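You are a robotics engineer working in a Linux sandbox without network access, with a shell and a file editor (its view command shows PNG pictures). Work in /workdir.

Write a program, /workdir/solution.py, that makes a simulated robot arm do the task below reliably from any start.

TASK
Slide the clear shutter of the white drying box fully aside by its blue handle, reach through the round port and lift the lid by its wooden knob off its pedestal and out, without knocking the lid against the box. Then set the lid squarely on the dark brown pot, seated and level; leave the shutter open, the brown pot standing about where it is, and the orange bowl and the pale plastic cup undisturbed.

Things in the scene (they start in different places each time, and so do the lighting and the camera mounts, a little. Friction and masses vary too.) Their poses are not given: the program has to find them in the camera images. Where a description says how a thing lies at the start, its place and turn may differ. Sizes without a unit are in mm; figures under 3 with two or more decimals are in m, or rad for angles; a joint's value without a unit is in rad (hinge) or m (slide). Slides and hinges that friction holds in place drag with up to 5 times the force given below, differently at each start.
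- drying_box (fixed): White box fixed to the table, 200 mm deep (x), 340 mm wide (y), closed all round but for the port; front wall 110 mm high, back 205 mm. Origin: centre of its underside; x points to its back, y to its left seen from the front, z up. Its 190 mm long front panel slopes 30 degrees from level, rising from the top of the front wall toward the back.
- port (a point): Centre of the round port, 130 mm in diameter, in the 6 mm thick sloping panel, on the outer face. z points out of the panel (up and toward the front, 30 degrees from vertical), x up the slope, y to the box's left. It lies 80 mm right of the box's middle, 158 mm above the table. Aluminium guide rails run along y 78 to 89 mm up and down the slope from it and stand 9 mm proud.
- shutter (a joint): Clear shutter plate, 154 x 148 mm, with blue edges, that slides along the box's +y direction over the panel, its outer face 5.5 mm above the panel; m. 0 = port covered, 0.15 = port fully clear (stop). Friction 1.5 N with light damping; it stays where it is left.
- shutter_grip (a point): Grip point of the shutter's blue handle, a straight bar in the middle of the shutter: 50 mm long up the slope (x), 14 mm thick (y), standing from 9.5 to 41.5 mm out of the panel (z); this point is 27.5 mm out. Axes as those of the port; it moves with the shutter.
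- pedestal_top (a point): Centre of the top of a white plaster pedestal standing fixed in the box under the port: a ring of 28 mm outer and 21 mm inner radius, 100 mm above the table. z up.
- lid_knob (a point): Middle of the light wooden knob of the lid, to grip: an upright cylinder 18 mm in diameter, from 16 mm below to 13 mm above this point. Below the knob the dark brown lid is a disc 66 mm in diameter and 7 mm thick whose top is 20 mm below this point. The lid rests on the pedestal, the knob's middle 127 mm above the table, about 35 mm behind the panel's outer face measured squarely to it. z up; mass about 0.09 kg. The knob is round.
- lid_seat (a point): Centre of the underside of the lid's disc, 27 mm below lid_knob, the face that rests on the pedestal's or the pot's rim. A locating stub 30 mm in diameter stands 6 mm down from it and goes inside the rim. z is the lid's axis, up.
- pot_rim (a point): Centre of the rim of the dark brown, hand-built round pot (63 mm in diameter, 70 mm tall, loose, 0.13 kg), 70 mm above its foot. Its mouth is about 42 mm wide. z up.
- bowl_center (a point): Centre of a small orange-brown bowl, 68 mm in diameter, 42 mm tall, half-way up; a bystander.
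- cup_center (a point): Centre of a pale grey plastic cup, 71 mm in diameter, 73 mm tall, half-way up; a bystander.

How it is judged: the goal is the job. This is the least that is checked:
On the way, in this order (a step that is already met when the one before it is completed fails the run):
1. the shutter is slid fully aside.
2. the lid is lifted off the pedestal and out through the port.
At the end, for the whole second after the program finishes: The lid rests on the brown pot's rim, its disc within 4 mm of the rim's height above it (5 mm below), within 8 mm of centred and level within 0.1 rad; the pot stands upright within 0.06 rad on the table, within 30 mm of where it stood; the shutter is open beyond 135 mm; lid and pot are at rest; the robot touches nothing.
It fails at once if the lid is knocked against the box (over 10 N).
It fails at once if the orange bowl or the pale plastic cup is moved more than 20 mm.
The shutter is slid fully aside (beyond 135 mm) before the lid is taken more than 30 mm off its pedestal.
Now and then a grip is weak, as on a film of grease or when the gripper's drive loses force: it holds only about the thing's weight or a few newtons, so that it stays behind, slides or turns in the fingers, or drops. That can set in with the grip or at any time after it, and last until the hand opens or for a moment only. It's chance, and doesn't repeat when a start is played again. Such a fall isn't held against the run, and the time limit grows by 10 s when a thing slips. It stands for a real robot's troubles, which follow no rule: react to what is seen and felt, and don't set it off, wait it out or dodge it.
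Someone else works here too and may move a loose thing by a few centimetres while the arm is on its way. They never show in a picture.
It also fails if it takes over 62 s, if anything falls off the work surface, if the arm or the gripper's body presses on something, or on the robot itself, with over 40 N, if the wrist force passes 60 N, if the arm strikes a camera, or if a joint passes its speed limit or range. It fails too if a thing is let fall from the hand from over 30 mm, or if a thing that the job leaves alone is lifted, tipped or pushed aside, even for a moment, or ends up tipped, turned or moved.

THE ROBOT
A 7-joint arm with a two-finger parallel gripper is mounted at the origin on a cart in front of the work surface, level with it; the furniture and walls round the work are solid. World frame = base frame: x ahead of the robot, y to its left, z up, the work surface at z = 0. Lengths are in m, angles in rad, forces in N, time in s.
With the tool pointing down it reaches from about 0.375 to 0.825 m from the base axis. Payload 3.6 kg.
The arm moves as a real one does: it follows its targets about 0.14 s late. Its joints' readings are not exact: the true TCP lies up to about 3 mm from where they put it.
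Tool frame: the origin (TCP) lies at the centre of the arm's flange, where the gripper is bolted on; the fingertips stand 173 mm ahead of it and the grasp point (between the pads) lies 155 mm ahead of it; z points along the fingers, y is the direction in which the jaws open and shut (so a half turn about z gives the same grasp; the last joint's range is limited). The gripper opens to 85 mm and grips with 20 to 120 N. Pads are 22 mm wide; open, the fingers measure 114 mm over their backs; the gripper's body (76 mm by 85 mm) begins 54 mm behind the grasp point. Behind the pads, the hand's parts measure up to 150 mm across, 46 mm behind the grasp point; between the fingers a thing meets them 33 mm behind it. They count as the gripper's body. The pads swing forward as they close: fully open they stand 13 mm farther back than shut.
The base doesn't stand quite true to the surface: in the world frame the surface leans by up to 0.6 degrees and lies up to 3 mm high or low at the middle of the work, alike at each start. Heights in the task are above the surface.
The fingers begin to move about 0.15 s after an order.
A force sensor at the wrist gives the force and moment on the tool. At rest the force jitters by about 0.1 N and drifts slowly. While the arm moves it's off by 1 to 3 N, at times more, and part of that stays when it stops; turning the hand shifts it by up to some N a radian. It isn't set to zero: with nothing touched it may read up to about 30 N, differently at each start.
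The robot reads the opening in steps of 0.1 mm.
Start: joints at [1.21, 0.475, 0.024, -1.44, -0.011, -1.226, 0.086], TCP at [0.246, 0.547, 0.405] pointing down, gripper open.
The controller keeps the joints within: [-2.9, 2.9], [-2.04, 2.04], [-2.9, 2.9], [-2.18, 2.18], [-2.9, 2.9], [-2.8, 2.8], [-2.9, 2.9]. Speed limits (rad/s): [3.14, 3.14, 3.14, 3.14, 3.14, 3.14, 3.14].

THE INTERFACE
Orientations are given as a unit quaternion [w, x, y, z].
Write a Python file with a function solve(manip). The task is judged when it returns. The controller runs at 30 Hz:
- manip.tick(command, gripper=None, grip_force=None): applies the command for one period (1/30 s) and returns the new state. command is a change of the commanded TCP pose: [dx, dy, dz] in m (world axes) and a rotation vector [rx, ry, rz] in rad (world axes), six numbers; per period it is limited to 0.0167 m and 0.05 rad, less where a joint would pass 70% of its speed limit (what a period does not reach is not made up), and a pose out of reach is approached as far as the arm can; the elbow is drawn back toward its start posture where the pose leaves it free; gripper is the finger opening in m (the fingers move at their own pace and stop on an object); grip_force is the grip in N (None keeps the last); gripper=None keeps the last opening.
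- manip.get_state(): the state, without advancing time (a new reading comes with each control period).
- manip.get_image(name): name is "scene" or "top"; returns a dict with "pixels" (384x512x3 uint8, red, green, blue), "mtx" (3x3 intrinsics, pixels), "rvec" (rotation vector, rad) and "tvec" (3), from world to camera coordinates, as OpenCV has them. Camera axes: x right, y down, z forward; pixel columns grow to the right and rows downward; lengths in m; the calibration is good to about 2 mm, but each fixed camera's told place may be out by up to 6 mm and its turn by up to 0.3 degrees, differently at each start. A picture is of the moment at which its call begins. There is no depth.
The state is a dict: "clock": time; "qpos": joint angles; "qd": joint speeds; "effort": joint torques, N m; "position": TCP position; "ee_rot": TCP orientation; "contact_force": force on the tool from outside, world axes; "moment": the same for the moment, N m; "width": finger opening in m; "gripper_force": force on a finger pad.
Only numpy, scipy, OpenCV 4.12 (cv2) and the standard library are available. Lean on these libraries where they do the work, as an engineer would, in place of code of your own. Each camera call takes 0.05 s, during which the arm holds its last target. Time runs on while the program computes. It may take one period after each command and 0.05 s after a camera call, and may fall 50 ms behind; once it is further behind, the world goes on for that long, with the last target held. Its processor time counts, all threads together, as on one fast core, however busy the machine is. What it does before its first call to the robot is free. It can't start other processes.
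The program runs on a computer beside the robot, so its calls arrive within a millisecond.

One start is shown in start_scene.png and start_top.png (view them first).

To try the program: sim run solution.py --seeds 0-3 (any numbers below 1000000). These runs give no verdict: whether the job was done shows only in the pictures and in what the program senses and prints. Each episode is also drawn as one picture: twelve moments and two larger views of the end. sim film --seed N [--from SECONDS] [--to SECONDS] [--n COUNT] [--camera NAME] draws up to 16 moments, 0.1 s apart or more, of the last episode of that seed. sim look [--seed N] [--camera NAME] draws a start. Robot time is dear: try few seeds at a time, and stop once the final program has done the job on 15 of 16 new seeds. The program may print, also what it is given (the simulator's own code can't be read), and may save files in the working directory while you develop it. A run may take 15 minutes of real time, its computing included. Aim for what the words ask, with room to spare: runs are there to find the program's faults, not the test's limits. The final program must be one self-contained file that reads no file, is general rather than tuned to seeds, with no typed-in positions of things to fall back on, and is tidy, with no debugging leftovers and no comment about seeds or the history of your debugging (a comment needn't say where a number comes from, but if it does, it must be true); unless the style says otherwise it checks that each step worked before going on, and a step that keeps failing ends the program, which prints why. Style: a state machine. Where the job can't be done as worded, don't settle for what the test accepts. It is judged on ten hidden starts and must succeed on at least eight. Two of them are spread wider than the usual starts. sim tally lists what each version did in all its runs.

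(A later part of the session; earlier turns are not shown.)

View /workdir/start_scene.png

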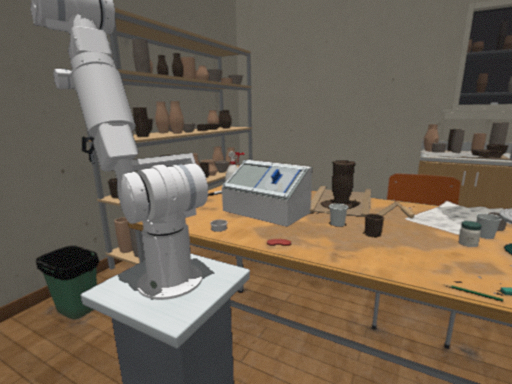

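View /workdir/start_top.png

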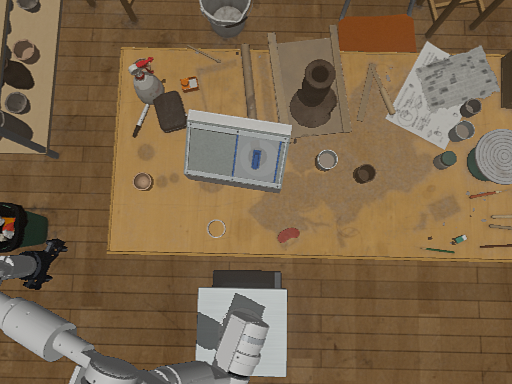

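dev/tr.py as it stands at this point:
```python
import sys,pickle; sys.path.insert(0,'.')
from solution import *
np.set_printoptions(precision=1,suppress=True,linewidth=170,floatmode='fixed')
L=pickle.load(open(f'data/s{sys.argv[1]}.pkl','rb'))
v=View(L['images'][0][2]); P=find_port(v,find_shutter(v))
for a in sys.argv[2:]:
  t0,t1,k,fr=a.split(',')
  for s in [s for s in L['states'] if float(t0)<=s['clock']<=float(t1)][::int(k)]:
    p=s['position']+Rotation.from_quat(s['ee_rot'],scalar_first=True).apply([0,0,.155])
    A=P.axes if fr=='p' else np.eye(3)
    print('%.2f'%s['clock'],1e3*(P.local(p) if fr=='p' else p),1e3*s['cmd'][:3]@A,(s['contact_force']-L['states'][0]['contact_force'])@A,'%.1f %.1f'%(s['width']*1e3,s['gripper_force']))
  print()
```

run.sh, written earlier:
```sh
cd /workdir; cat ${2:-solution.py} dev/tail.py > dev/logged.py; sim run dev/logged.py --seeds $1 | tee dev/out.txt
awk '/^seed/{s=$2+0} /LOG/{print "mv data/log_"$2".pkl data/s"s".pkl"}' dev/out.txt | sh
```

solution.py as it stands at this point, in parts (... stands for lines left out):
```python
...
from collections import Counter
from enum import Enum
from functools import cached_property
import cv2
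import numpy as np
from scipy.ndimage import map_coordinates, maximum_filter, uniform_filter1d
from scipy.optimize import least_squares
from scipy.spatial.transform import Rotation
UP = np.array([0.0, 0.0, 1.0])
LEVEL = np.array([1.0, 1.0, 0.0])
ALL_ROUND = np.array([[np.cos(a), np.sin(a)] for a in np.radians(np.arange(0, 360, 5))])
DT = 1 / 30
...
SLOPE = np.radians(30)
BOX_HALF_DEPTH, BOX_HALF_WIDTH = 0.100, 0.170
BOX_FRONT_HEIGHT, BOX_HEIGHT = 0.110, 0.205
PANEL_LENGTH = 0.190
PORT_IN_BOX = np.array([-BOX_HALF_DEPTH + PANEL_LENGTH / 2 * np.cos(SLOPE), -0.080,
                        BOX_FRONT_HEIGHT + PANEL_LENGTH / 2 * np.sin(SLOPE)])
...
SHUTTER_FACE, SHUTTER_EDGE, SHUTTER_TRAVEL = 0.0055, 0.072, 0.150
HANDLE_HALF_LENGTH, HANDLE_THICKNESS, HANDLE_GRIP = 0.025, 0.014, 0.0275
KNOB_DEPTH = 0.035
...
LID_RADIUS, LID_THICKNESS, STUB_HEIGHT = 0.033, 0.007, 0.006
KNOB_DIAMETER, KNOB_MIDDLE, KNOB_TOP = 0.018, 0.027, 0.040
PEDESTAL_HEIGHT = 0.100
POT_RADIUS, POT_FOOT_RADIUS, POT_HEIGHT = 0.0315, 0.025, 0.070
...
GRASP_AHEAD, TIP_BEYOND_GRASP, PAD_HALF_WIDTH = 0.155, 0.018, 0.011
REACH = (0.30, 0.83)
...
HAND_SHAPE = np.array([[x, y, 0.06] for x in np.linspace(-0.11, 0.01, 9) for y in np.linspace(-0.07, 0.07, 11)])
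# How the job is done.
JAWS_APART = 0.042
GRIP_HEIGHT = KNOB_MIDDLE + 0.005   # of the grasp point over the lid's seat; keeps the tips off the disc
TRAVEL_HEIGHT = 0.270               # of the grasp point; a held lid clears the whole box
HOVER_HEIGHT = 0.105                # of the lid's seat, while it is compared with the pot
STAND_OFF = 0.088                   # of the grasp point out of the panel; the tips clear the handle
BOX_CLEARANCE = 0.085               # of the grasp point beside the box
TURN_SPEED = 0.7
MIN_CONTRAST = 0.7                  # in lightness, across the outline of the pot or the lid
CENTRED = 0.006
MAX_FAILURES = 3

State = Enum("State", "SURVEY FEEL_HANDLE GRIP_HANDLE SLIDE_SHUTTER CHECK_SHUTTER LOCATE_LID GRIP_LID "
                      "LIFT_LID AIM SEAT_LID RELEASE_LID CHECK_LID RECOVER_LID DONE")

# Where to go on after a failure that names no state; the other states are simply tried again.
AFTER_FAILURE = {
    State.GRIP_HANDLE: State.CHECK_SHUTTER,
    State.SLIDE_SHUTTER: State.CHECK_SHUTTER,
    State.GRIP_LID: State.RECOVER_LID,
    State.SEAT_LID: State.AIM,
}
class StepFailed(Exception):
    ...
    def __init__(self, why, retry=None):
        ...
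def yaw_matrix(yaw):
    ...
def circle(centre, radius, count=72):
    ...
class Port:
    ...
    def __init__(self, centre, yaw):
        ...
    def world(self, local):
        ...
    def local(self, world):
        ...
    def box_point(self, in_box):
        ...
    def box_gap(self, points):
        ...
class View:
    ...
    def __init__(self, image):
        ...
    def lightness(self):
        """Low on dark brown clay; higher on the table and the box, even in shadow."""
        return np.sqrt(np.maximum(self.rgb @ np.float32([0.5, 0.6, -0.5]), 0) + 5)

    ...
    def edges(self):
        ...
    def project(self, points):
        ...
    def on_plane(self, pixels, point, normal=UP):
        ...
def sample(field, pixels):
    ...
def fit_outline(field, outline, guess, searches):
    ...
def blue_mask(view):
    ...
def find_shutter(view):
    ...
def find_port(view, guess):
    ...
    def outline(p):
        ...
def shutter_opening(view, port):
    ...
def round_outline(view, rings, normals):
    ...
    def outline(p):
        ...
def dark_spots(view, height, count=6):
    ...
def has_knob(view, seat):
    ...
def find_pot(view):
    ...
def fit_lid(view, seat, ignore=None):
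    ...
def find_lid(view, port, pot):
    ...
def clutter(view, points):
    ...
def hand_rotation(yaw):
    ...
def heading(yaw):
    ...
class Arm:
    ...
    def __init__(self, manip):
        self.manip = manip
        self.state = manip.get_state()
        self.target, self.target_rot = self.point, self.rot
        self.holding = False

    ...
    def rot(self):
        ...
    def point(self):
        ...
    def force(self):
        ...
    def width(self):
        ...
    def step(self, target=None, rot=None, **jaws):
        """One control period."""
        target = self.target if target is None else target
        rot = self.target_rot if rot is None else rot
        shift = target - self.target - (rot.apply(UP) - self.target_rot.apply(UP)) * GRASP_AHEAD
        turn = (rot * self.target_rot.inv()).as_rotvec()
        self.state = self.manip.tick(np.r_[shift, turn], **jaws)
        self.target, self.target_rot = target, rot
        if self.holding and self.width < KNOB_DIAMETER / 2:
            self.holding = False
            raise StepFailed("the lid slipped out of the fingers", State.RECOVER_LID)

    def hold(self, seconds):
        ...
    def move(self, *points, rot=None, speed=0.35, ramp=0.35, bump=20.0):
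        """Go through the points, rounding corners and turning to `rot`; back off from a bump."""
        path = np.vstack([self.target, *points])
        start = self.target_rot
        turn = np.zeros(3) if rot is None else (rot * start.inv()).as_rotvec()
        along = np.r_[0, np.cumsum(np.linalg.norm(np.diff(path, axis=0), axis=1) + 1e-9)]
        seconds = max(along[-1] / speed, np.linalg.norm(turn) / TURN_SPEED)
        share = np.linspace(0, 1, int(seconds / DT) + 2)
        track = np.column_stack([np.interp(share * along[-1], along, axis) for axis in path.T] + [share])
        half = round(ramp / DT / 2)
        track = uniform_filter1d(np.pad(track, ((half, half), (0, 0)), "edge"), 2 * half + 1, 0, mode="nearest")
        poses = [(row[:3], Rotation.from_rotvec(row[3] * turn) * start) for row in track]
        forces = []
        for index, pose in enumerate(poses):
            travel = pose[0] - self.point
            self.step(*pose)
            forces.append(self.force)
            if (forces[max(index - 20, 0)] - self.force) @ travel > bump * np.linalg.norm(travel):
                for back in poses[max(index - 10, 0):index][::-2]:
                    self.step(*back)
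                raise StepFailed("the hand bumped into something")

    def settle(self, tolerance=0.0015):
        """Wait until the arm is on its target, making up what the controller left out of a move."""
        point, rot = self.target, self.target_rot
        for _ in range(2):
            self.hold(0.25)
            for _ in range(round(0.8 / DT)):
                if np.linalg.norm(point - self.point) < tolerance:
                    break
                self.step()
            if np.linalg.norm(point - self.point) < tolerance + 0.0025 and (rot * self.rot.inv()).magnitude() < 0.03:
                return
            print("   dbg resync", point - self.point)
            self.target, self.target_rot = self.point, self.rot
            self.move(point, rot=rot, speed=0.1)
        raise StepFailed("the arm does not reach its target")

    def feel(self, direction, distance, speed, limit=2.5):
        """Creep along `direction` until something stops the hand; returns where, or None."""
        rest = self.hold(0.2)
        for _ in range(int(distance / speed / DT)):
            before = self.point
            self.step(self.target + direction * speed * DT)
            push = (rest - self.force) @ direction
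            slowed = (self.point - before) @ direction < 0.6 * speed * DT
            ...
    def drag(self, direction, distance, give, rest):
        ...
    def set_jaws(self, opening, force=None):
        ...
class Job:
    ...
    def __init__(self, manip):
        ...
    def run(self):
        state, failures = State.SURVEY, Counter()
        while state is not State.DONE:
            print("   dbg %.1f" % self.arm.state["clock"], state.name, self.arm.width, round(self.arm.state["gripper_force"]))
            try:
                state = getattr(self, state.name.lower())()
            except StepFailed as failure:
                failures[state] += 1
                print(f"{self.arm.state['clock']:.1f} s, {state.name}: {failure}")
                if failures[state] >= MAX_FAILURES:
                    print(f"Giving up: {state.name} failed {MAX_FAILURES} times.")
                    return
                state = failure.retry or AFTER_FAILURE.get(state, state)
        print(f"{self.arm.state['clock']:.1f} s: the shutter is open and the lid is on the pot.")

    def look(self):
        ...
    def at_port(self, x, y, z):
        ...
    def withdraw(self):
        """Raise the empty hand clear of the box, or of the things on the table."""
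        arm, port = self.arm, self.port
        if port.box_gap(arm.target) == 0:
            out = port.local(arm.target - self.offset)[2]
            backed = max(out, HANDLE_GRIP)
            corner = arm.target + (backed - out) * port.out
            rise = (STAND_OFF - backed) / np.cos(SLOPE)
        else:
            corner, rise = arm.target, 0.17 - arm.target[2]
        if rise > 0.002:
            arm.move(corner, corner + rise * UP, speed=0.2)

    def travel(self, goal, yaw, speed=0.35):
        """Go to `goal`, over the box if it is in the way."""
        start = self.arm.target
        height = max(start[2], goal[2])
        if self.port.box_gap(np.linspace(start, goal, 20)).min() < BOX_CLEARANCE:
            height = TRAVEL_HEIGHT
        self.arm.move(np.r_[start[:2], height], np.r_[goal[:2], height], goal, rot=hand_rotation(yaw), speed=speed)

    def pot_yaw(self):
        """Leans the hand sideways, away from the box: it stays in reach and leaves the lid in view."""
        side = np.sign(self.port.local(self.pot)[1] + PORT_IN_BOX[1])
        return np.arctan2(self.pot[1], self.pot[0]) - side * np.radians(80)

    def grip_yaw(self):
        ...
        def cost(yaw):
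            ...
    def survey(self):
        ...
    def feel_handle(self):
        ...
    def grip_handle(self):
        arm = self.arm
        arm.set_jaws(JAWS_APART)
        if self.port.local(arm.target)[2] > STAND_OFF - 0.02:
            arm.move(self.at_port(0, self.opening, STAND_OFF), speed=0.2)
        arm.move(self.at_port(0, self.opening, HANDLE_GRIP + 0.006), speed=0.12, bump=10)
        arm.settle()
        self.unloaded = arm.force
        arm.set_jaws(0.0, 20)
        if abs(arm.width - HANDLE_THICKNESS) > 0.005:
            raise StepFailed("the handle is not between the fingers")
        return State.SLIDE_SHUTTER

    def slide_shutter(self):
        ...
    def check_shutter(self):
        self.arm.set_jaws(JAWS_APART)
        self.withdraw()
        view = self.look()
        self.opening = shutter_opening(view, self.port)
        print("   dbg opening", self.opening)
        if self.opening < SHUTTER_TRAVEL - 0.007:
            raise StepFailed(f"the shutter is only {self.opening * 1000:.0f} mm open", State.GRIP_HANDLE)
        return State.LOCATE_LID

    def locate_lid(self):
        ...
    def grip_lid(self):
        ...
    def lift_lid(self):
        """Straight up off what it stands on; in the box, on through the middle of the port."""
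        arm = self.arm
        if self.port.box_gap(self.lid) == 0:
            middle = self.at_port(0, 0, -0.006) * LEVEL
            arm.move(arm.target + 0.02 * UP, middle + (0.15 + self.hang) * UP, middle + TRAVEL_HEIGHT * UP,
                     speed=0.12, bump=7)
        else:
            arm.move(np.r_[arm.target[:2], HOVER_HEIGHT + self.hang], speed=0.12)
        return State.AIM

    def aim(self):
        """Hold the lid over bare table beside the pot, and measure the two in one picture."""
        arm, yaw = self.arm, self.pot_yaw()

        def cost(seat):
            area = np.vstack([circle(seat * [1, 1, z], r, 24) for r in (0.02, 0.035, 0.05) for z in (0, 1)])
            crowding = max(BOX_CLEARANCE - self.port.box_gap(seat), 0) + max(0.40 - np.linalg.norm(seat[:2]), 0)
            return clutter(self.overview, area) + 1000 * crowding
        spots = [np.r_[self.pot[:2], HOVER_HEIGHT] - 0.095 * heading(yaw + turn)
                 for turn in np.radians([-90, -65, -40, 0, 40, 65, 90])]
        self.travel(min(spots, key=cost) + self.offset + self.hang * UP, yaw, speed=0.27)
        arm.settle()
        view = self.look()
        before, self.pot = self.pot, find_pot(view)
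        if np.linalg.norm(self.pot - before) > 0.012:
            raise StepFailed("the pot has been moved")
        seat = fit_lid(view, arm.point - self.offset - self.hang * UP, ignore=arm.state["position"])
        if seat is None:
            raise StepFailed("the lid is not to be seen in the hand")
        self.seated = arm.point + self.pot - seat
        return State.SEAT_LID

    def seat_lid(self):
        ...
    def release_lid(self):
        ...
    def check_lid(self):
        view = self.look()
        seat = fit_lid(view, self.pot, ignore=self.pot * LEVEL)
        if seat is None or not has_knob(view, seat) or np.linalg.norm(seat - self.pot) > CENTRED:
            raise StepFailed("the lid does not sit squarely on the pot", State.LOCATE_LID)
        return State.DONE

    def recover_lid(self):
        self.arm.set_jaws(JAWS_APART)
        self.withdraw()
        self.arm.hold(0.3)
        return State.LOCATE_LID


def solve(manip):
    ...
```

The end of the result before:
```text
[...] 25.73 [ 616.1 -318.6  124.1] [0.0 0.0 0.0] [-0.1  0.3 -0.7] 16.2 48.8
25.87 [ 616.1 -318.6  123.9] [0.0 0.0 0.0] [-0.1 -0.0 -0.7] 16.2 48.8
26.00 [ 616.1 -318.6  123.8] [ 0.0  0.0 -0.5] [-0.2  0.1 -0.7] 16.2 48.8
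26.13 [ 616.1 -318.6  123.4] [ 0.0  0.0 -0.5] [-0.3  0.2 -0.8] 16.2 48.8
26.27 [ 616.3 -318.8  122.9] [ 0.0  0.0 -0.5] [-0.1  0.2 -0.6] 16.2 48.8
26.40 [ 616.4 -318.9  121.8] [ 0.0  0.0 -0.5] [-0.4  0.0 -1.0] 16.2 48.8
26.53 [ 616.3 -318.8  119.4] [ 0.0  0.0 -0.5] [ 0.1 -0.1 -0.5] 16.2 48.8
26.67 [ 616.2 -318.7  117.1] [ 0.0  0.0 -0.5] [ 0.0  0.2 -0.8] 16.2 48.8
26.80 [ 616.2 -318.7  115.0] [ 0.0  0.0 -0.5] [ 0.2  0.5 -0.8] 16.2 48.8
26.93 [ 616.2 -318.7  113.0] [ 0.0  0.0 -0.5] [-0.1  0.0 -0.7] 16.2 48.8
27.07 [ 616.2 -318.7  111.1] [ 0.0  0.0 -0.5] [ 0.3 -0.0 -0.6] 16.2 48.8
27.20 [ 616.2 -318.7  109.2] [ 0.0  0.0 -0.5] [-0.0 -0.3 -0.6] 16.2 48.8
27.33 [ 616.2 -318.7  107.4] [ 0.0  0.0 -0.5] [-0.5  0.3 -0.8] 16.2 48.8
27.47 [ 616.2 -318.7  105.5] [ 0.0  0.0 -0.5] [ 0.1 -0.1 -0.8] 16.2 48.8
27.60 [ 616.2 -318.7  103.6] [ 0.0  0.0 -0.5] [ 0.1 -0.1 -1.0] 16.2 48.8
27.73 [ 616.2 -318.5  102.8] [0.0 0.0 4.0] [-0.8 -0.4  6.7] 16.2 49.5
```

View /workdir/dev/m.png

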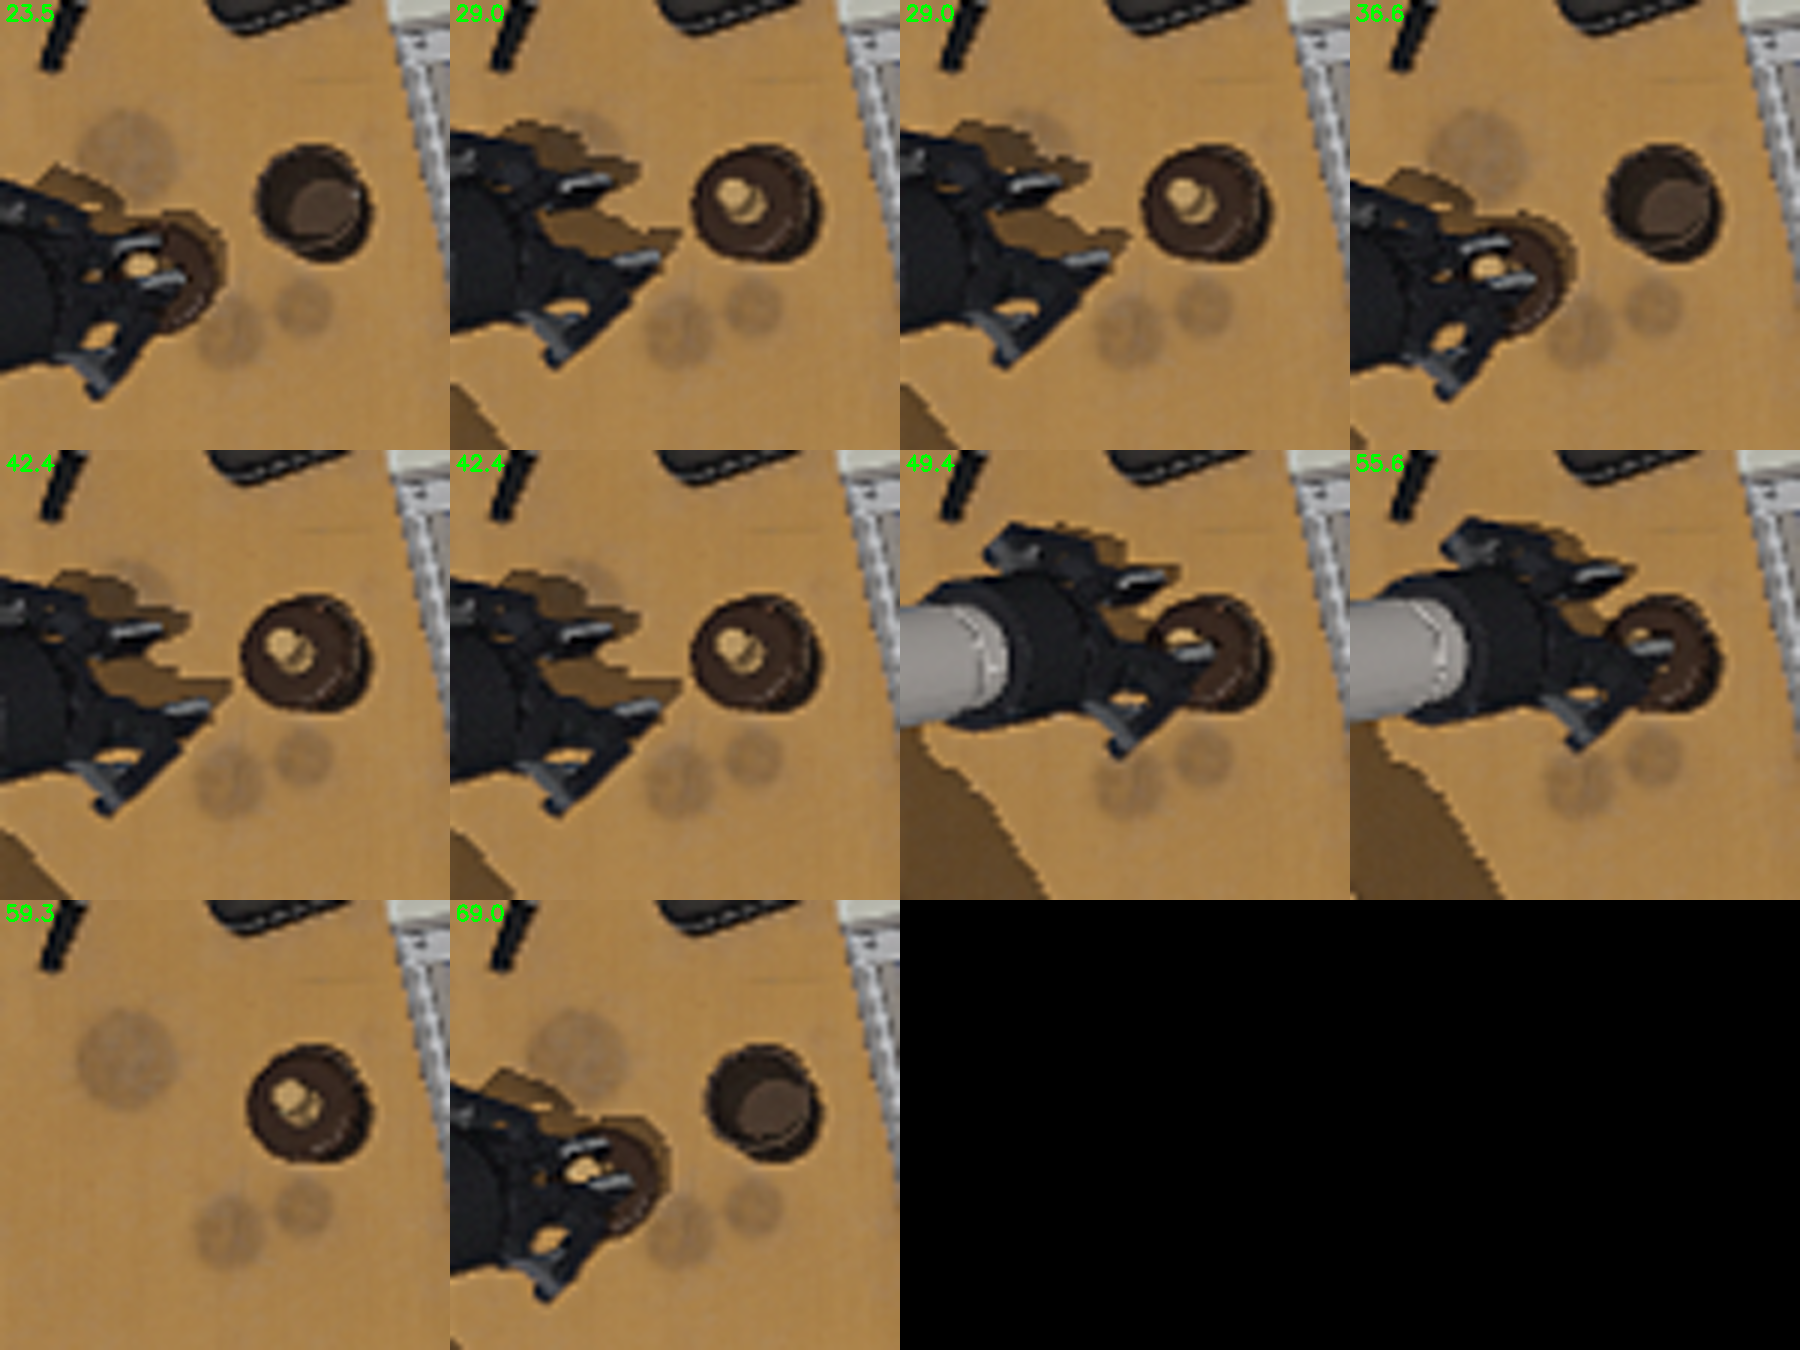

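```bash
cd /workdir; python3 dev/tr.py 16 20.6,21.6,2,w; cat > dev/t4.py <<'E'
import sys,pickle,re,io,contextlib; sys.path.insert(0,'.')
import solution; from solution import *
solution.print=lambda *a:None
np.set_printoptions(precision=1,suppress=True,floatmode='fixed',linewidth=200,sign=' ')
off={2:(-5.3,-.8),3:(-.8,4.3),4:(7.2,-2.3),5:(2.1,-1),6:(-1.5,.9),7:(-1.6,-1.6),8:(.1,.9),9:(-7.2,-5.1),10:(.3,-3.1),11:(8,.3),12:(-.1,-4.7),13:(-5.1,-3.8),14:(.6,-8.6),15:(.4,-4.7),16:(2.4,3.4),17:(5.3,-4.5),18:(-1.4,-6.1),19:(-3.2,-7.8)}
o=solution.fit_outline; C=[]
def f(*a):
    r=o(*a);C.append(r[1]);return r
solution.fit_outline=f; solution.MIN_CONTRAST=.02
def V(im,cap):
    v=View(im); l=np.maximum(v.rgb@np.float32([.5,.6,-.5]),0)
    t=np.percentile(sample(l,v.project(np.array([[x,y,0] for x in np.linspace(.35,.7,12) for y in np.linspace(-.5,.5,30)]))),80)
    if cap: v.lightness=np.clip(l/t,.2,cap)
    v.t=t; return v
for k in off:
    L=pickle.load(open(f'data/s{k}.pkl','rb'))['images']; i=[j for j,a in enumerate(L) if a[1]['width']<.02][0]; s=L[i][1]
    e=s['position']+Rotation.from_quat(s['ee_rot'],scalar_first=True).apply(.155*UP)-np.r_[off[k],.9]/1e3-.032*UP
    v=View(L[0][2]); port=find_port(v,find_shutter(v)); n=port.world([0,0,-.035])-.027*UP
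    out='%2d'%k
    for cap in (0,.55,.65):
        v=V(L[i][2],cap); C.clear(); p=find_pot(v); cp=sorted(C)[-2:]; l=fit_lid(v,e,s['position']); cl=C[-1]; b=fit_lid(V(L[i-1][2],cap),n)
        if not cap: p0,b0=p,b; out+=f' t{v.t:.0f} {1e3*(l-e)[:2]}'
        else: out+=f' | held{1e3*(l-e)[:2]} {cl:.2f} pot{1e3*(p-p0)[:2]} {cp[0]:.2f} {cp[1]:.2f} box{1e3*(b-b0)[:2]} {C[-1]:.2f}'
    print(out)
E
python3 dev/t4.py
```

```text
   dbg box [ 0.6 -0.1 -0.1] 0.30079296
20.62 [595.4 -81.8 173.8] [-0.7  0.5  2.6] [-1.7  1.7 -2.4] 16.2 48.8
20.68 [593.7 -80.9 177.3] [-0.7  0.5  2.6] [-1.8  0.8 -2.2] 16.2 48.8
20.75 [592.5 -79.9 182.5] [-0.7  0.5  2.6] [-2.0  1.8 -2.3] 16.2 48.8
20.82 [591.6 -78.7 188.4] [-0.5  0.3  3.1] [-1.8  1.3 -2.1] 16.2 48.8
20.88 [590.6 -77.5 194.4] [0.0 0.0 3.9] [-1.2  1.4 -2.8] 17.6 10.2
20.95 [590.0 -76.2 201.0] [0.0 0.0 3.9] [-1.6  1.0 -3.3] 15.9 48.6
21.02 [590.0 -74.8 208.6] [0.0 0.0 3.9] [-1.7  1.1 -2.3] 15.9 48.7
21.08 [590.2 -73.4 216.5] [0.0 0.0 3.9] [-1.7  2.4 -2.6] 15.9 48.7
21.15 [590.3 -73.5 224.5] [0.0 0.0 3.9] [-1.9  1.5 -2.2] 15.9 48.7
21.22 [590.1 -74.3 232.4] [0.0 0.0 3.9] [-2.5  2.1 -1.8] 15.9 48.7
21.28 [590.1 -74.9 240.3] [0.0 0.0 3.6] [-2.1  1.9 -2.3] 15.9 48.7
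21.35 [590.0 -75.4 248.1] [0.0 0.0 2.9] [-1.7  0.6 -2.0] 15.9 48.7
21.42 [590.0 -75.8 255.2] [0.0 0.0 2.2] [-2.3  0.8 -2.4] 15.9 48.7
21.48 [590.0 -76.1 261.1] [0.0 0.0 1.4] [-2.4  1.3 -1.9] 15.9 48.7
21.55 [589.9 -76.4 265.7] [0.0 0.0 0.7] [-2.6  1.0 -2.1] 15.9 48.7

 2 t128 [-0.1  1.7] | held[-0.5  0.4] 0.26 pot[ 0.7 -0.8] 0.00 0.22 box[ 0.4  0.1] 0.27 | held[-0.2  0.7] 0.37 pot[ 0.9 -0.7] 0.00 0.23 box[ 0.4  0.1] 0.27
 3 t122 [-1.6 -0.1] | held[-1.8 -0.7] 0.24 pot[-0.0 -0.0] 0.01 0.25 box[ 0.7 -0.1] 0.24 | held[-1.8 -0.7] 0.25 pot[-0.1 -0.2] 0.01 0.33 box[ 0.3  0.1] 0.31
 4 t130 [ 2.1 -0.2] | held[ 2.0  0.3] 0.29 pot[ 0.0 -0.4] 0.01 0.29 box[-0.2  0.4] 0.26 | held[ 1.9 -0.6] 0.37 pot[-0.2 -0.2] 0.01 0.36 box[-0.0  0.1] 0.34
 5 t126 [-0.8  1.7] | held[-0.7  1.9] 0.26 pot[ 0.5 -0.1] 0.05 0.28 box[ 0.2  0.2] 0.25 | held[-0.7  2.0] 0.26 pot[ 0.3  0.1] 0.05 0.32 box[ 0.2  0.0] 0.32
 6 t116 [-3.0  0.5] | held[-3.2  1.3] 0.22 pot[-1.0 -0.2] 0.00 0.26 box[ 0.0  0.1] 0.23 | held[-3.4  0.9] 0.32 pot[-0.6 -0.2] 0.00 0.35 box[ 0.2 -0.0] 0.30
 7 t114 [ 1.6  0.3] | held[ 0.6  0.7] 0.09 pot[ 0.7 -0.6] 0.00 0.25 box[-0.0 -0.0] 0.21 | held[ 0.7  0.7] 0.09 pot[ 0.9 -0.8] 0.00 0.27 box[-0.0 -0.0] 0.23
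 8 t132 [-1.2  0.1] | held[-1.5 -0.1] 0.27 pot[ 0.2 -0.4] 0.01 0.28 box[ 0.4  0.0] 0.20 | held[-1.4 -0.1] 0.30 pot[ 0.1 -0.5] 0.01 0.35 box[ 0.1  0.1] 0.22
 9 t128 [-0.6 -1.4] | held[-0.8 -0.6] 0.25 pot[-0.5 -0.1] 0.01 0.30 box[ 0.2  0.0] 0.25 | held[-1.0 -1.1] 0.35 pot[-0.8 -0.1] 0.01 0.38 box[ 0.1 -0.1] 0.28
10 t120 [ 0.3  0.7] | held[ 0.2  0.9] 0.31 pot[-0.1  0.3] 0.01 0.27 box[ 0.4 -0.1] 0.18 | held[ 0.2  1.0] 0.31 pot[-0.0  0.1] 0.01 0.30 box[ 0.3 -0.1] 0.27
11 t114 [ 0.7  0.0] | held[ 0.4 -0.5] 0.27 pot[ 0.2  0.1] 0.00 0.26 box[ 0.0  0.3] 0.31 | held[ 0.6 -0.3] 0.36 pot[ 0.5 -0.1] 0.00 0.33 box[ 0.1  0.3] 0.39
12 t123 [ 0.1 -0.3] | held[-0.1  0.3] 0.27 pot[ 0.0 -0.2] 0.00 0.29 box[-0.1  0.0] 0.25 | held[-0.2  0.1] 0.37 pot[ 0.2 -0.1] 0.00 0.38 box[-0.0 -0.0] 0.35
13 t119 [-0.4 -1.9] | held[-0.7 -1.2] 0.20 pot[ 0.4 -0.5] 0.00 0.26 box[ 1.1 -0.6] 0.18 | held[-0.6 -1.6] 0.26 pot[ 0.4 -0.3] 0.01 0.35 box[ 1.1 -0.5] 0.25
14 t123 [ 4.4 -7.9] | held[-2.0 -1.2] 0.22 pot[-0.3 -0.1] 0.02 0.29 box[ 0.6 -0.0] 0.23 | held[-2.1 -1.7] 0.30 pot[-0.2 -0.1] 0.02 0.37 box[ 0.5  0.0] 0.26
15 t128 [ 0.6 -0.1] | held[-0.1 -0.4] 0.20 pot[-0.6  0.4] 0.02 0.19 box[ 0.0  0.2] 0.18 | held[ 0.2 -0.1] 0.29 pot[-0.3  0.5] 0.02 0.27 box[ 0.2 -0.0] 0.26
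16 t128 [-0.7  0.2] | held[-1.8  0.2] 0.25 pot[ 0.1 -0.1] 0.01 0.28 box[ 0.2 -0.1] 0.26 | held[-1.6  0.4] 0.25 pot[ 0.4 -0.5] 0.01 0.30 box[ 0.1 -0.2] 0.27
17 t114 [-1.7 -0.5] | held[-1.7  0.2] 0.20 pot[-0.7 -0.8] 0.01 0.21 box[ 0.2 -0.1] 0.22 | held[-2.0 -0.0] 0.30 pot[-0.8 -0.8] 0.01 0.27 box[ 0.1 -0.2] 0.29
18 t116 [ 0.9  2.7] | held[ 0.4  2.7] 0.15 pot[-0.4  0.2] 0.00 0.30 box[-0.1 -0.1] 0.26 | held[ 0.5  2.7] 0.15 pot[-0.4 -0.1] 0.00 0.37 box[-0.1  0.0] 0.34
19 t113 [ 2.2  3.3] | held[ 2.0  3.5] 0.21 pot[-0.5  0.1] 0.00 0.25 box[ 1.0 -0.5] 0.20 | held[ 2.1  3.5] 0.21 pot[-0.1 -0.1] 0.00 0.31 box[ 0.7 -0.3] 0.26
```

```bash
cd /workdir; python3 - <<'E'
s=open('solution.py').read()
def rep(a,b):
    global s
    assert s.count(a)==1,a
    s=s.replace(a,b)
rep('''        """Low on dark brown clay; higher on the table and the box, even in shadow."""
        return np.sqrt(np.maximum(self.rgb @ np.float32([0.5, 0.6, -0.5]), 0) + 5)
''','''        """Low on dark brown clay; capped near the level of shaded table, so that shadows have no edges."""
        light = self.rgb @ np.float32([0.5, 0.6, -0.5])
        work = np.vstack([circle([0, 0, 0], radius, 240) for radius in (0.45, 0.55, 0.65, 0.75)])
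        lit_table = np.percentile(sample(light, self.project(work[work[:, 0] > abs(work[:, 1])])), 80)
        return np.clip(light / lit_table, 0.2, 0.62)
''')
rep("MIN_CONTRAST = 0.7 ","MIN_CONTRAST = 0.05")
rep("CENTRED = 0.006\n","CENTRED = 0.006\nLAST_RESEAT = 47.0                  # s; any later there is no time to take the lid off and try again\n")
a=s.index('    def settle');b=s.index('    def feel(')
s=s[:a]+'''    def settle(self, tolerance=0.0015):
        """Wait until the arm is on its target; if it rests beside it, make up the difference."""
        point, rot = self.target, self.target_rot
        self.hold(0.2)
        trail = []
        for _ in range(round(1.4 / DT)):
            self.step()
            trail.append(self.point)
            if np.linalg.norm(point - self.point) < tolerance:
                return
            if len(trail) >= 12 and np.ptp(trail[-12:], axis=0).max() < 0.0005:
                print("   dbg resync", point - self.point)
                self.target, self.target_rot = self.point, self.rot
                self.move(point, rot=rot, speed=0.1, ramp=0.15)
                trail = []
        if np.linalg.norm(point - self.point) > 0.008:
            raise StepFailed("the arm does not reach its target")

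'''+s[b:]
rep("forces[max(index - 20, 0)]","forces[max(index - 10, 0)]")
rep('''in the box, on through the middle of the port."""''','''in the box, edging toward the middle of the port."""''')
rep('''            arm.move(arm.target + 0.02 * UP, middle + (0.15 + self.hang) * UP, middle + TRAVEL_HEIGHT * UP,
                     speed=0.12, bump=7)
''','''            aside = arm.target * LEVEL - middle
            way_out = middle + aside * PORT_SLACK / max(np.linalg.norm(aside), PORT_SLACK)
            arm.move(arm.target + 0.02 * UP, way_out + (0.15 + self.hang) * UP, way_out + TRAVEL_HEIGHT * UP,
                     speed=0.12)
''')
rep("TURN_SPEED = 0.7\n","PORT_SLACK = 0.008                  # how far off the port's middle the lid may pass\nTURN_SPEED = 0.7\n")
rep("side * np.radians(80)","side * np.radians(72)")
rep("yaw, speed=0.27)","yaw, speed=0.24)")
rep('''        else:
            corner, rise = arm.target, 0.17 - arm.target[2]
        if rise > 0.002:
            arm.move(corner, corner + rise * UP, speed=0.2)
''','''            if rise > 0.002:
                arm.move(corner, corner + rise * UP, speed=0.2)
        elif arm.target[2] < 0.17:
            top = np.r_[arm.target[:2], 0.185]
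            arm.move(top - 0.035 * UP if arm.target[2] < 0.15 else arm.target, top - 0.13 * arm.target_rot.apply(UP) * LEVEL, speed=0.2)
''')
rep('''            top = np.r_[arm.target[:2], 0.185]
            arm.move(top - 0.035 * UP if arm.target[2] < 0.15 else arm.target, top - 0.13 * arm.target_rot.apply(UP) * LEVEL, speed=0.2)
''','''            corner = np.r_[arm.target[:2], max(arm.target[2], 0.15)]
            arm.move(corner, corner + 0.035 * UP - 0.14 * arm.target_rot.apply(UP) * LEVEL, speed=0.2)
''')
rep("or of the things on the table.","or up and back from a thing on the table.")
rep('''        arm = self.arm
        arm.set_jaws(JAWS_APART)
        arm.move(arm.target + 0.045 * UP, arm.target + 0.08 * UP - 0.06 * heading(self.pot_yaw()), speed=0.2)
        arm.hold(0.2)
''','''        self.let_go()
''')
rep('''        self.arm.set_jaws(JAWS_APART)
        self.withdraw()
        self.arm.hold(0.3)
''','''        self.let_go()
''')
rep('''        self.arm.set_jaws(JAWS_APART)
        self.withdraw()
        view = self.look()
        self.opening = shutter_opening(view, self.port)
''','''        self.let_go()
        self.opening = shutter_opening(self.look(), self.port)
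''')
rep('''    def travel(''','''    def let_go(self):
        self.arm.set_jaws(JAWS_APART)
        self.withdraw()
        self.arm.hold(0.2)

    def travel(''')
rep('''            raise StepFailed("the lid does not sit squarely on the pot", State.LOCATE_LID)''','''            in_time = self.arm.state["clock"] < LAST_RESEAT + self.extra_time
            raise StepFailed("the lid does not sit squarely on the pot",
                             State.LOCATE_LID if in_time else State.GIVEN_UP)''')
rep('RECOVER_LID DONE")','RECOVER_LID DONE GIVEN_UP")')
rep('while state is not State.DONE:','while state not in (State.DONE, State.GIVEN_UP):')
rep('''                if failures[state] >= MAX_FAILURES:
                    print(f"Giving up: {state.name} failed {MAX_FAILURES} times.")
                    return
                state = failure.retry or AFTER_FAILURE.get(state, state)
        print(f"{self.arm.state['clock']:.1f} s: the shutter is open and the lid is on the pot.")
''','''                retry = failure.retry or AFTER_FAILURE.get(state, state)
                state = retry if failures[state] < MAX_FAILURES else State.GIVEN_UP
                if state is State.GIVEN_UP:
                    print(f"Giving up, with no tries or no time left: {failure}.")
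        if state is State.DONE:
            print("Done: the shutter is open and the lid is on the pot.")
''')
rep("LAST_RESEAT + self.extra_time","LAST_RESEAT + SLIP_ALLOWANCE * self.arm.slipped")
rep("MAX_FAILURES = 3\n","SLIP_ALLOWANCE = 10.0               # s\nMAX_FAILURES = 3\n")
rep('''        self.target, self.target_rot = self.point, self.rot
        self.holding = False
''','''        self.target, self.target_rot = self.point, self.rot
        self.holding = self.slipped = False
''')
rep('''            self.holding = False
            raise''','''            self.holding, self.slipped = False, True
            raise''')
open('solution.py','w').write(s)
E
cat > dev/inject.py <<'E'


_inner = solve
def solve(manip):
    tag = '%08d' % int(abs(manip.get_state()['contact_force'][0]) * 1e6)
    delay = DELAYS[tag]
    st = dict(t=None, phase=0)
    class M:
        get_state = manip.get_state; get_image = manip.get_image
        def tick(self, c, **k):
            now = manip.get_state()['clock']
            if k.get('grip_force') == 50 and st['t'] is None: st['t'] = now + 0.4 + delay
            if st['t'] and st['phase'] == 0 and now > st['t']: k = dict(gripper=0.0195); st['phase'] = 1; print('INJECT', now)
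            elif st['phase'] == 1 and now > st['t'] + 0.2: k = dict(gripper=0.0); st['phase'] = 2
            return manip.tick(c, **k)
    _inner(M())
E
(cat solution.py; echo "DELAYS={'06087068':1.1,'01784957':2.4,'00454215':1.95,'05547807':2.4}"; cat dev/inject.py) > dev/inj.py
sh dev/run.sh 0-3 dev/inj.py | grep -v -E "dbg (box|knob|port|open)|dbg [0-9.]+ (SURVEY|FEEL|GRIP_H|SLIDE|CHECK_S|RELEASE|CHECK_L)|LOG"
```

```text
seed 0: ran (25.42 s)
  peaks (forces smoothed over 0.04 s; joint_speed as a share of its limit): {'wrist_N': 22.99, 'joint_speed': 0.24}
  printed:
       dbg pot [0.5241 0.3902] 0.3210967
       dbg resync [-0.0009 -0.0001 -0.0017]
       dbg offset [-0.0044 -0.0007  0.0008]
       dbg 14.0 LOCATE_LID 0.041985 0
       dbg lid [ 0.6015 -0.0883  0.1002] [0.0068 0.0077] 0.2871651
       dbg 14.0 GRIP_LID 0.041985 0
       dbg 17.9 LIFT_LID 0.016335 49
    INJECT 18.95
    19.4 s, LIFT_LID: the lid slipped out of the fingers
       dbg 19.4 RECOVER_LID 0.00864 0
       dbg 20.1 LOCATE_LID 0.041985 0
       dbg lid [ 0.6015 -0.0883  0.1002] [-0.0001 -0.0212] 0.0
       dbg lid [0.5241 0.3902 0.07  ] [-0.0025 -0.004 ] 0.33917755
       dbg lid [ 0.604 -0.03   0.1  ] [ 0.0087 -0.0057] 0.0
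       dbg lid [ 0.6   -0.138  0.1  ] [-0.0067  0.0019] 0.00097230356
       dbg lid [0.76  0.25  0.006] [0.0049 0.0041] -0.001664693
       dbg lid [0.748 0.29  0.006] [0.0048 0.0026] -0.011307726
       dbg lid [ 0.6015 -0.0883  0.1002] [-0.0007 -0.001 ] 0.0
       dbg lid [0.5241 0.3902 0.07  ] [-0.0025 -0.004 ] 0.34252024
       dbg lid [ 0.592 -0.026  0.1  ] [-0.0076  0.0112] 0.0
       dbg lid [0.76  0.25  0.006] [0.005  0.0044] -0.0032258995
       dbg lid [0.748 0.286 0.006] [0.005  0.0067] -0.009350537
       dbg lid [0.228 0.65  0.006] [0.0052 0.0064] 0.009150796
    22.7 s, LOCATE_LID: the lid is nowhere to be seen standing knob up
       dbg 22.7 LOCATE_LID 0.041985 0
       dbg lid [ 0.6015 -0.0883  0.1002] [-0.0006 -0.001 ] 0.0
       dbg lid [0.5241 0.3902 0.07  ] [-0.0025 -0.004 ] 0.3436405
       dbg lid [ 0.592 -0.026  0.1  ] [-0.0076  0.0112] 0.0
       dbg lid [0.76  0.25  0.006] [0.005  0.0039] -0.00152046
       dbg lid [0.748 0.29  0.006] [0.0049 0.0025] -0.012260734
       dbg lid [0.232 0.65  0.006] [0.001  0.0056] 0.027684012
       dbg lid [ 0.6015 -0.0883  0.1002] [-0.0006 -0.0008] 0.0
       dbg lid [0.5241 0.3902 0.07  ] [-0.0025 -0.004 ] 0.3430031
       dbg lid [ 0.592 -0.026  0.1  ] [-0.0074  0.0112] 0.0
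       dbg lid [0.76  0.25  0.006] [0.0048 0.0043] -0.00043279378
       dbg lid [0.748 0.29  0.006] [0.0048 0.0026] -0.01174288
       dbg lid [0.232 0.65  0.006] [0.0027 0.0066] 0.0
    23.4 s, LOCATE_LID: the lid is nowhere to be seen standing knob up
       dbg 23.4 LOCATE_LID 0.041985 0
       dbg lid [ 0.6015 -0.0883  0.1002] [-0.0007 -0.0013] 0.0
       dbg lid [0.5241 0.3902 0.07  ] [-0.0025 -0.004 ] 0.3447615
       dbg lid [ 0.592 -0.026  0.1  ] [-0.0071  0.0116] 0.0
       dbg lid [0.76  0.25  0.006] [0.005  0.0039] -0.0020836084
       dbg lid [0.748 0.29  0.006] [0.005  0.0026] -0.010797724
       dbg lid [0.232 0.65  0.006] [0.0023 0.0062] 0.0
       dbg lid [ 0.6015 -0.0883  0.1002] [-0.0005 -0.0011] 0.0
       dbg lid [0.5241 0.3902 0.07  ] [-0.0025 -0.0041] 0.3413263
       dbg lid [ 0.592 -0.026  0.1  ] [-0.0071  0.0115] 0.0
       dbg lid [0.76  0.25  0.006] [0.0048 0.0037] -0.0023901784
       dbg lid [0.748 0.29  0.006] [0.0048 0.0025] -0.0139279235
       dbg lid [0.2   0.638 0.006] [-0.0021 -0.0024] 0.0
    24.1 s, LOCATE_LID: the lid is nowhere to be seen standing knob up
    Giving up, with no tries or no time left: the lid is nowhere to be seen standing knob up.
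seed 1: ran (26.72 s)
  peaks (forces smoothed over 0.04 s; joint_speed as a share of its limit): {'wrist_N': 18.11, 'joint_speed': 0.7}
  printed:
       dbg pot [ 0.4586 -0.3339] 0.2608197
       dbg resync [-0.001  -0.0002 -0.0017]
       dbg offset [ 0.0039 -0.0087  0.0009]
       dbg 14.1 LOCATE_LID 0.041985 0
       dbg lid [ 0.5987 -0.0091  0.1002] [-0.0044 -0.002 ] 0.30887178
       dbg 14.1 GRIP_LID 0.041985 0
       dbg 17.9 LIFT_LID 0.016335 49
       dbg 19.5 AIM 0.016335 49
    INJECT 20.2833
    20.7 s, AIM: the lid slipped out of the fingers
       dbg 20.7 RECOVER_LID 0.00864 0
       dbg 21.5 LOCATE_LID 0.041985 0
       dbg lid [ 0.5987 -0.0091  0.1002] [-0.0118  0.0105] 0.0
       dbg lid [ 0.4586 -0.3339  0.07  ] [ 0.0247 -0.0014] 0.0
       dbg lid [ 0.46  -0.274  0.006] [ 0.0024 -0.0002] 0.0
       dbg lid [ 0.58  -0.226  0.006] [-0.0037 -0.0052] 0.071267046
       dbg lid [0.748 0.262 0.006] [0.0073 0.002 ] 0.00092446554
       dbg lid [0.736 0.298 0.006] [0.0075 0.0047] -0.012427787
       dbg lid [ 0.5987 -0.0091  0.1002] [-0.0117  0.0105] 0.0
       dbg lid [ 0.4586 -0.3339  0.07  ] [-0.0017  0.0035] 0.32164901
       dbg lid [0.28  0.49  0.006] [ 0.0076 -0.0099] 0.0
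       dbg lid [ 0.58  -0.226  0.006] [-0.0026 -0.006 ] 0.02026451
       dbg lid [0.748 0.262 0.006] [0.0073 0.0019] -0.00021463032
       dbg lid [0.736 0.298 0.006] [0.0076 0.0046] -0.01045251
    24.0 s, LOCATE_LID: the lid is nowhere to be seen standing knob up
       dbg 24.0 LOCATE_LID 0.041985 0
       dbg lid [ 0.5987 -0.0091  0.1002] [-0.0119  0.0106] 0.0
       dbg lid [ 0.4586 -0.3339  0.07  ] [-0.0017  0.0035] 0.32210803
       dbg lid [0.28  0.49  0.006] [ 0.0078 -0.0097] 0.0
       dbg lid [ 0.58  -0.226  0.006] [-0.0025 -0.006 ] 0.019820314
       dbg lid [0.748 0.262 0.006] [0.0073 0.0019] 0.0033149067
       dbg lid [0.736 0.298 0.006] [0.0079 0.0051] -0.009404747
       dbg lid [ 0.5987 -0.0091  0.1002] [-0.0118  0.0105] 0.0
       dbg lid [ 0.4586 -0.3339  0.07  ] [-0.0017  0.0035] 0.3231191
       dbg lid [ 0.58  -0.226  0.006] [-0.0026 -0.006 ] 0.019678488
       dbg lid [0.284 0.49  0.006] [ 0.0056 -0.0097] 0.0
       dbg lid [0.748 0.262 0.006] [0.0074 0.002 ] 0.0011360422
       dbg lid [0.736 0.298 0.006] [0.0076 0.0045] -0.009073964
    24.7 s, LOCATE_LID: the lid is nowhere to be seen standing knob up
       dbg 24.7 LOCATE_LID 0.041985 0
       dbg lid [ 0.5987 -0.0091  0.1002] [-0.0118  0.0105] 0.0
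       dbg lid [ 0.4586 -0.3339  0.07  ] [-0.0018  0.0035] 0.32437032
       dbg lid [ 0.58  -0.226  0.006] [-0.0025 -0.006 ] 0.022253586
       dbg lid [0.284 0.49  0.006] [ 0.0059 -0.0099] 0.0
       dbg lid [0.748 0.262 0.006] [0.0073 0.002 ] -0.00021224582
       dbg lid [0.736 0.298 0.006] [0.0076 0.0047] -0.008105569
       dbg lid [ 0.5987 -0.0091  0.1002] [-0.0117  0.0106] 1.3589911e-06
       dbg lid [ 0.4586 -0.3339  0.07  ] [-0.0017  0.0035] 0.32205892
       dbg lid [0.284 0.49  0.006] [ 0.0057 -0.01  ] 0.0
       dbg lid [ 0.58  -0.226  0.006] [-0.0027 -0.0059] 0.023353277
       dbg lid [0.748 0.262 0.006] [0.0073 0.0021] 0.0027356357
       dbg lid [0.736 0.298 0.006] [0.0075 0.0045] -0.012318663
    25.4 s, LOCATE_LID: the lid is nowhere to be seen standing knob up
    Giving up, with no tries or no time left: the lid is nowhere to be seen standing knob up.
seed 2: ran (26.32 s)
  peaks (forces smoothed over 0.04 s; joint_speed as a share of its limit): {'wrist_N': 24.46, 'joint_speed': 0.7}
  printed:
       dbg pot [ 0.4322 -0.2412] 0.224251
       dbg resync [-0.0009 -0.0001 -0.0016]
       dbg offset [-0.0061 -0.002   0.0008]
       dbg 14.3 LOCATE_LID 0.041985 0
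       dbg lid [ 0.5832 -0.0849  0.1002] [0.0014 0.0052] 0.2742825
       dbg 14.3 GRIP_LID 0.041985 0
       dbg 18.1 LIFT_LID 0.0162 49
       dbg 19.7 AIM 0.0162 49
    INJECT 20.05
    20.5 s, AIM: the lid slipped out of the fingers
       dbg 20.5 RECOVER_LID 0.00864 0
       dbg 21.2 LOCATE_LID 0.041985 0
       dbg lid [ 0.5832 -0.0849  0.1002] [-0.0036 -0.0076] -0.004252164
       dbg lid [ 0.4322 -0.2412  0.07  ] [ 0.018  -0.0065] 0.2527554
       dbg lid [0.76  0.25  0.006] [0.0072 0.0074] 0.0
       dbg lid [0.748 0.29  0.006] [0.0065 0.0055] -0.0047291177
       dbg lid [ 0.468 -0.15   0.006] [-0.0155 -0.0063] 0.0
       dbg lid [0.556 0.306 0.006] [ 0.0081 -0.0017] 0.08881144
       dbg lid [ 0.5832 -0.0849  0.1002] [-0.0032 -0.0079] -0.0047848276
       dbg lid [ 0.4322 -0.2412  0.07  ] [-0.0014  0.0012] 0.16026355
       dbg lid [0.3   0.526 0.006] [ 0.0085 -0.0131] 0.0
       dbg lid [0.76  0.25  0.006] [0.0072 0.0075] 4.0680325e-07
       dbg lid [0.748 0.29  0.006] [0.0063 0.0051] -0.0049966136
       dbg lid [0.556 0.306 0.006] [ 0.008  -0.0016] 0.08750427
    23.6 s, LOCATE_LID: the lid is nowhere to be seen standing knob up
       dbg 23.6 LOCATE_LID 0.041985 0
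       dbg lid [ 0.5832 -0.0849  0.1002] [-0.0032 -0.0078] -0.004103893
       dbg lid [ 0.4322 -0.2412  0.07  ] [-0.0002  0.0039] 0.18049616
       dbg lid [0.3   0.526 0.006] [ 0.0089 -0.0141] 0.0
       dbg lid [0.76  0.25  0.006] [0.0073 0.0074] 0.0
       dbg lid [0.748 0.29  0.006] [0.0065 0.0055] -0.009109955
       dbg lid [0.556 0.306 0.006] [ 0.0081 -0.0017] 0.09156239
       dbg lid [ 0.5832 -0.0849  0.1002] [-0.0035 -0.0078] -0.0022782623
       dbg lid [ 0.4322 -0.2412  0.07  ] [-0.0013  0.0017] 0.16360421
       dbg lid [0.3   0.526 0.006] [ 0.0109 -0.0139] 0.0
       dbg lid [0.76  0.25  0.006] [0.0074 0.0076] 0.0
       dbg lid [0.748 0.29  0.006] [0.0067 0.0056] -0.003159055
       dbg lid [0.556 0.306 0.006] [ 0.0081 -0.0017] 0.08921394
    24.3 s, LOCATE_LID: the lid is nowhere to be seen standing knob up
       dbg 24.3 LOCATE_LID 0.041985 0
       dbg lid [ 0.5832 -0.0849  0.1002] [-0.0042 -0.0073] -0.0040912377
       dbg lid [ 0.4322 -0.2412  0.07  ] [0.0003 0.0047] 0.17847143
       dbg lid [0.3   0.526 0.006] [ 0.0108 -0.0141] 0.0
       dbg lid [0.76  0.25  0.006] [0.007  0.0074] 0.0
       dbg lid [0.748 0.29  0.006] [0.0065 0.0055] -0.0025261517
       dbg lid [0.556 0.306 0.006] [ 0.0081 -0.0017] 0.088890955
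       dbg lid [ 0.5832 -0.0849  0.1002] [-0.0034 -0.0079] -0.0048125377
       dbg lid [ 0.4322 -0.2412  0.07  ] [-0.0014  0.0013] 0.16638732
       dbg lid [0.3   0.526 0.006] [ 0.0109 -0.014 ] 0.0
       dbg lid [0.76  0.25  0.006] [0.0074 0.0076] 0.0
       dbg lid [0.748 0.29  0.006] [0.0067 0.0056] -0.0030964261
       dbg lid [0.556 0.306 0.006] [ 0.0081 -0.0017] 0.09161671
    25.0 s, LOCATE_LID: the lid is nowhere to be seen standing knob up
    Giving up, with no tries or no time left: the lid is nowhere to be seen standing knob up.
seed 3: ran (48.15 s)
  peaks (forces smoothed over 0.04 s; joint_speed as a share of its limit): {'wrist_N': 30.96, 'joint_speed': 0.48}
  printed:
       dbg pot [0.5759 0.3085] 0.31020713
       dbg resync [-0.0009 -0.0002 -0.0017]
       dbg offset [-0.0016  0.004   0.0006]
       dbg 14.4 LOCATE_LID 0.041985 0
       dbg lid [ 0.5836 -0.0969  0.1002] [-0.0103 -0.0001] 0.2854082
       dbg 14.4 GRIP_LID 0.041985 0
       dbg 18.2 LIFT_LID 0.016335 49
    18.9 s, LIFT_LID: the lid slipped out of the fingers
       dbg 18.9 RECOVER_LID 0.007965 0
       dbg 20.4 LOCATE_LID 0.041985 0
       dbg lid [ 0.5836 -0.0969  0.1002] [-0.0107  0.0054] 0.0
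       dbg lid [0.5759 0.3085 0.07  ] [-0.0019 -0.0035] 0.34557077
       dbg lid [ 0.568 -0.062  0.1  ] [-0.0072 -0.0004] 0.061252955
       dbg lid [0.756 0.246 0.006] [0.0034 0.0053] 5.9764316e-05
       dbg lid [0.744 0.286 0.006] [0.004  0.0026] -0.0060189725
    INJECT 20.6
       dbg lid [ 0.5836 -0.0969  0.1002] [-0.0128  0.0003] 0.278264
       dbg 22.7 GRIP_LID 0.0 0
    27.6 s, GRIP_LID: the hand bumped into something
       dbg 27.6 RECOVER_LID -0.0 1
       dbg 29.1 LOCATE_LID 0.041985 0
       dbg lid [ 0.5836 -0.0969  0.1002] [-0.0065 -0.0024] 0.0
       dbg lid [0.5759 0.3085 0.07  ] [-0.0019 -0.0034] 0.34270144
       dbg lid [ 0.536 -0.062  0.1  ] [-0.0029 -0.0014] 0.04449879
       dbg lid [0.756 0.246 0.006] [0.0038 0.0057] 0.00015923889
       dbg lid [0.744 0.286 0.006] [0.0042 0.0026] -0.005290427
       dbg lid [ 0.5836 -0.0969  0.1002] [-0.0068 -0.0014] 0.2583327
       dbg 31.5 GRIP_LID 0.041985 0
       dbg 37.3 LIFT_LID 0.016335 50
       dbg 38.9 AIM 0.016335 49
       dbg pot [0.5759 0.3087] 0.31081516
       dbg lid [0.5078 0.3749 0.1059] [-0.0029 -0.0015] 0.24701315
       dbg 42.0 SEAT_LID 0.0162 49
       dbg touch [ 0.0001 -0.      0.0044]
       dbg lid [0.5759 0.3087 0.07  ] [ 0.0004 -0.002 ] 0.3318644
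    Done: the shutter is open and the lid is on the pot.
seed 0 drawn, picture: /workdir/pics/film_26_0.png
seed 1 drawn, picture: /workdir/pics/film_26_1.png
seed 2 drawn, picture: /workdir/pics/film_26_2.png
seed 3 drawn, picture: /workdir/pics/film_26_3.png
4 run
```

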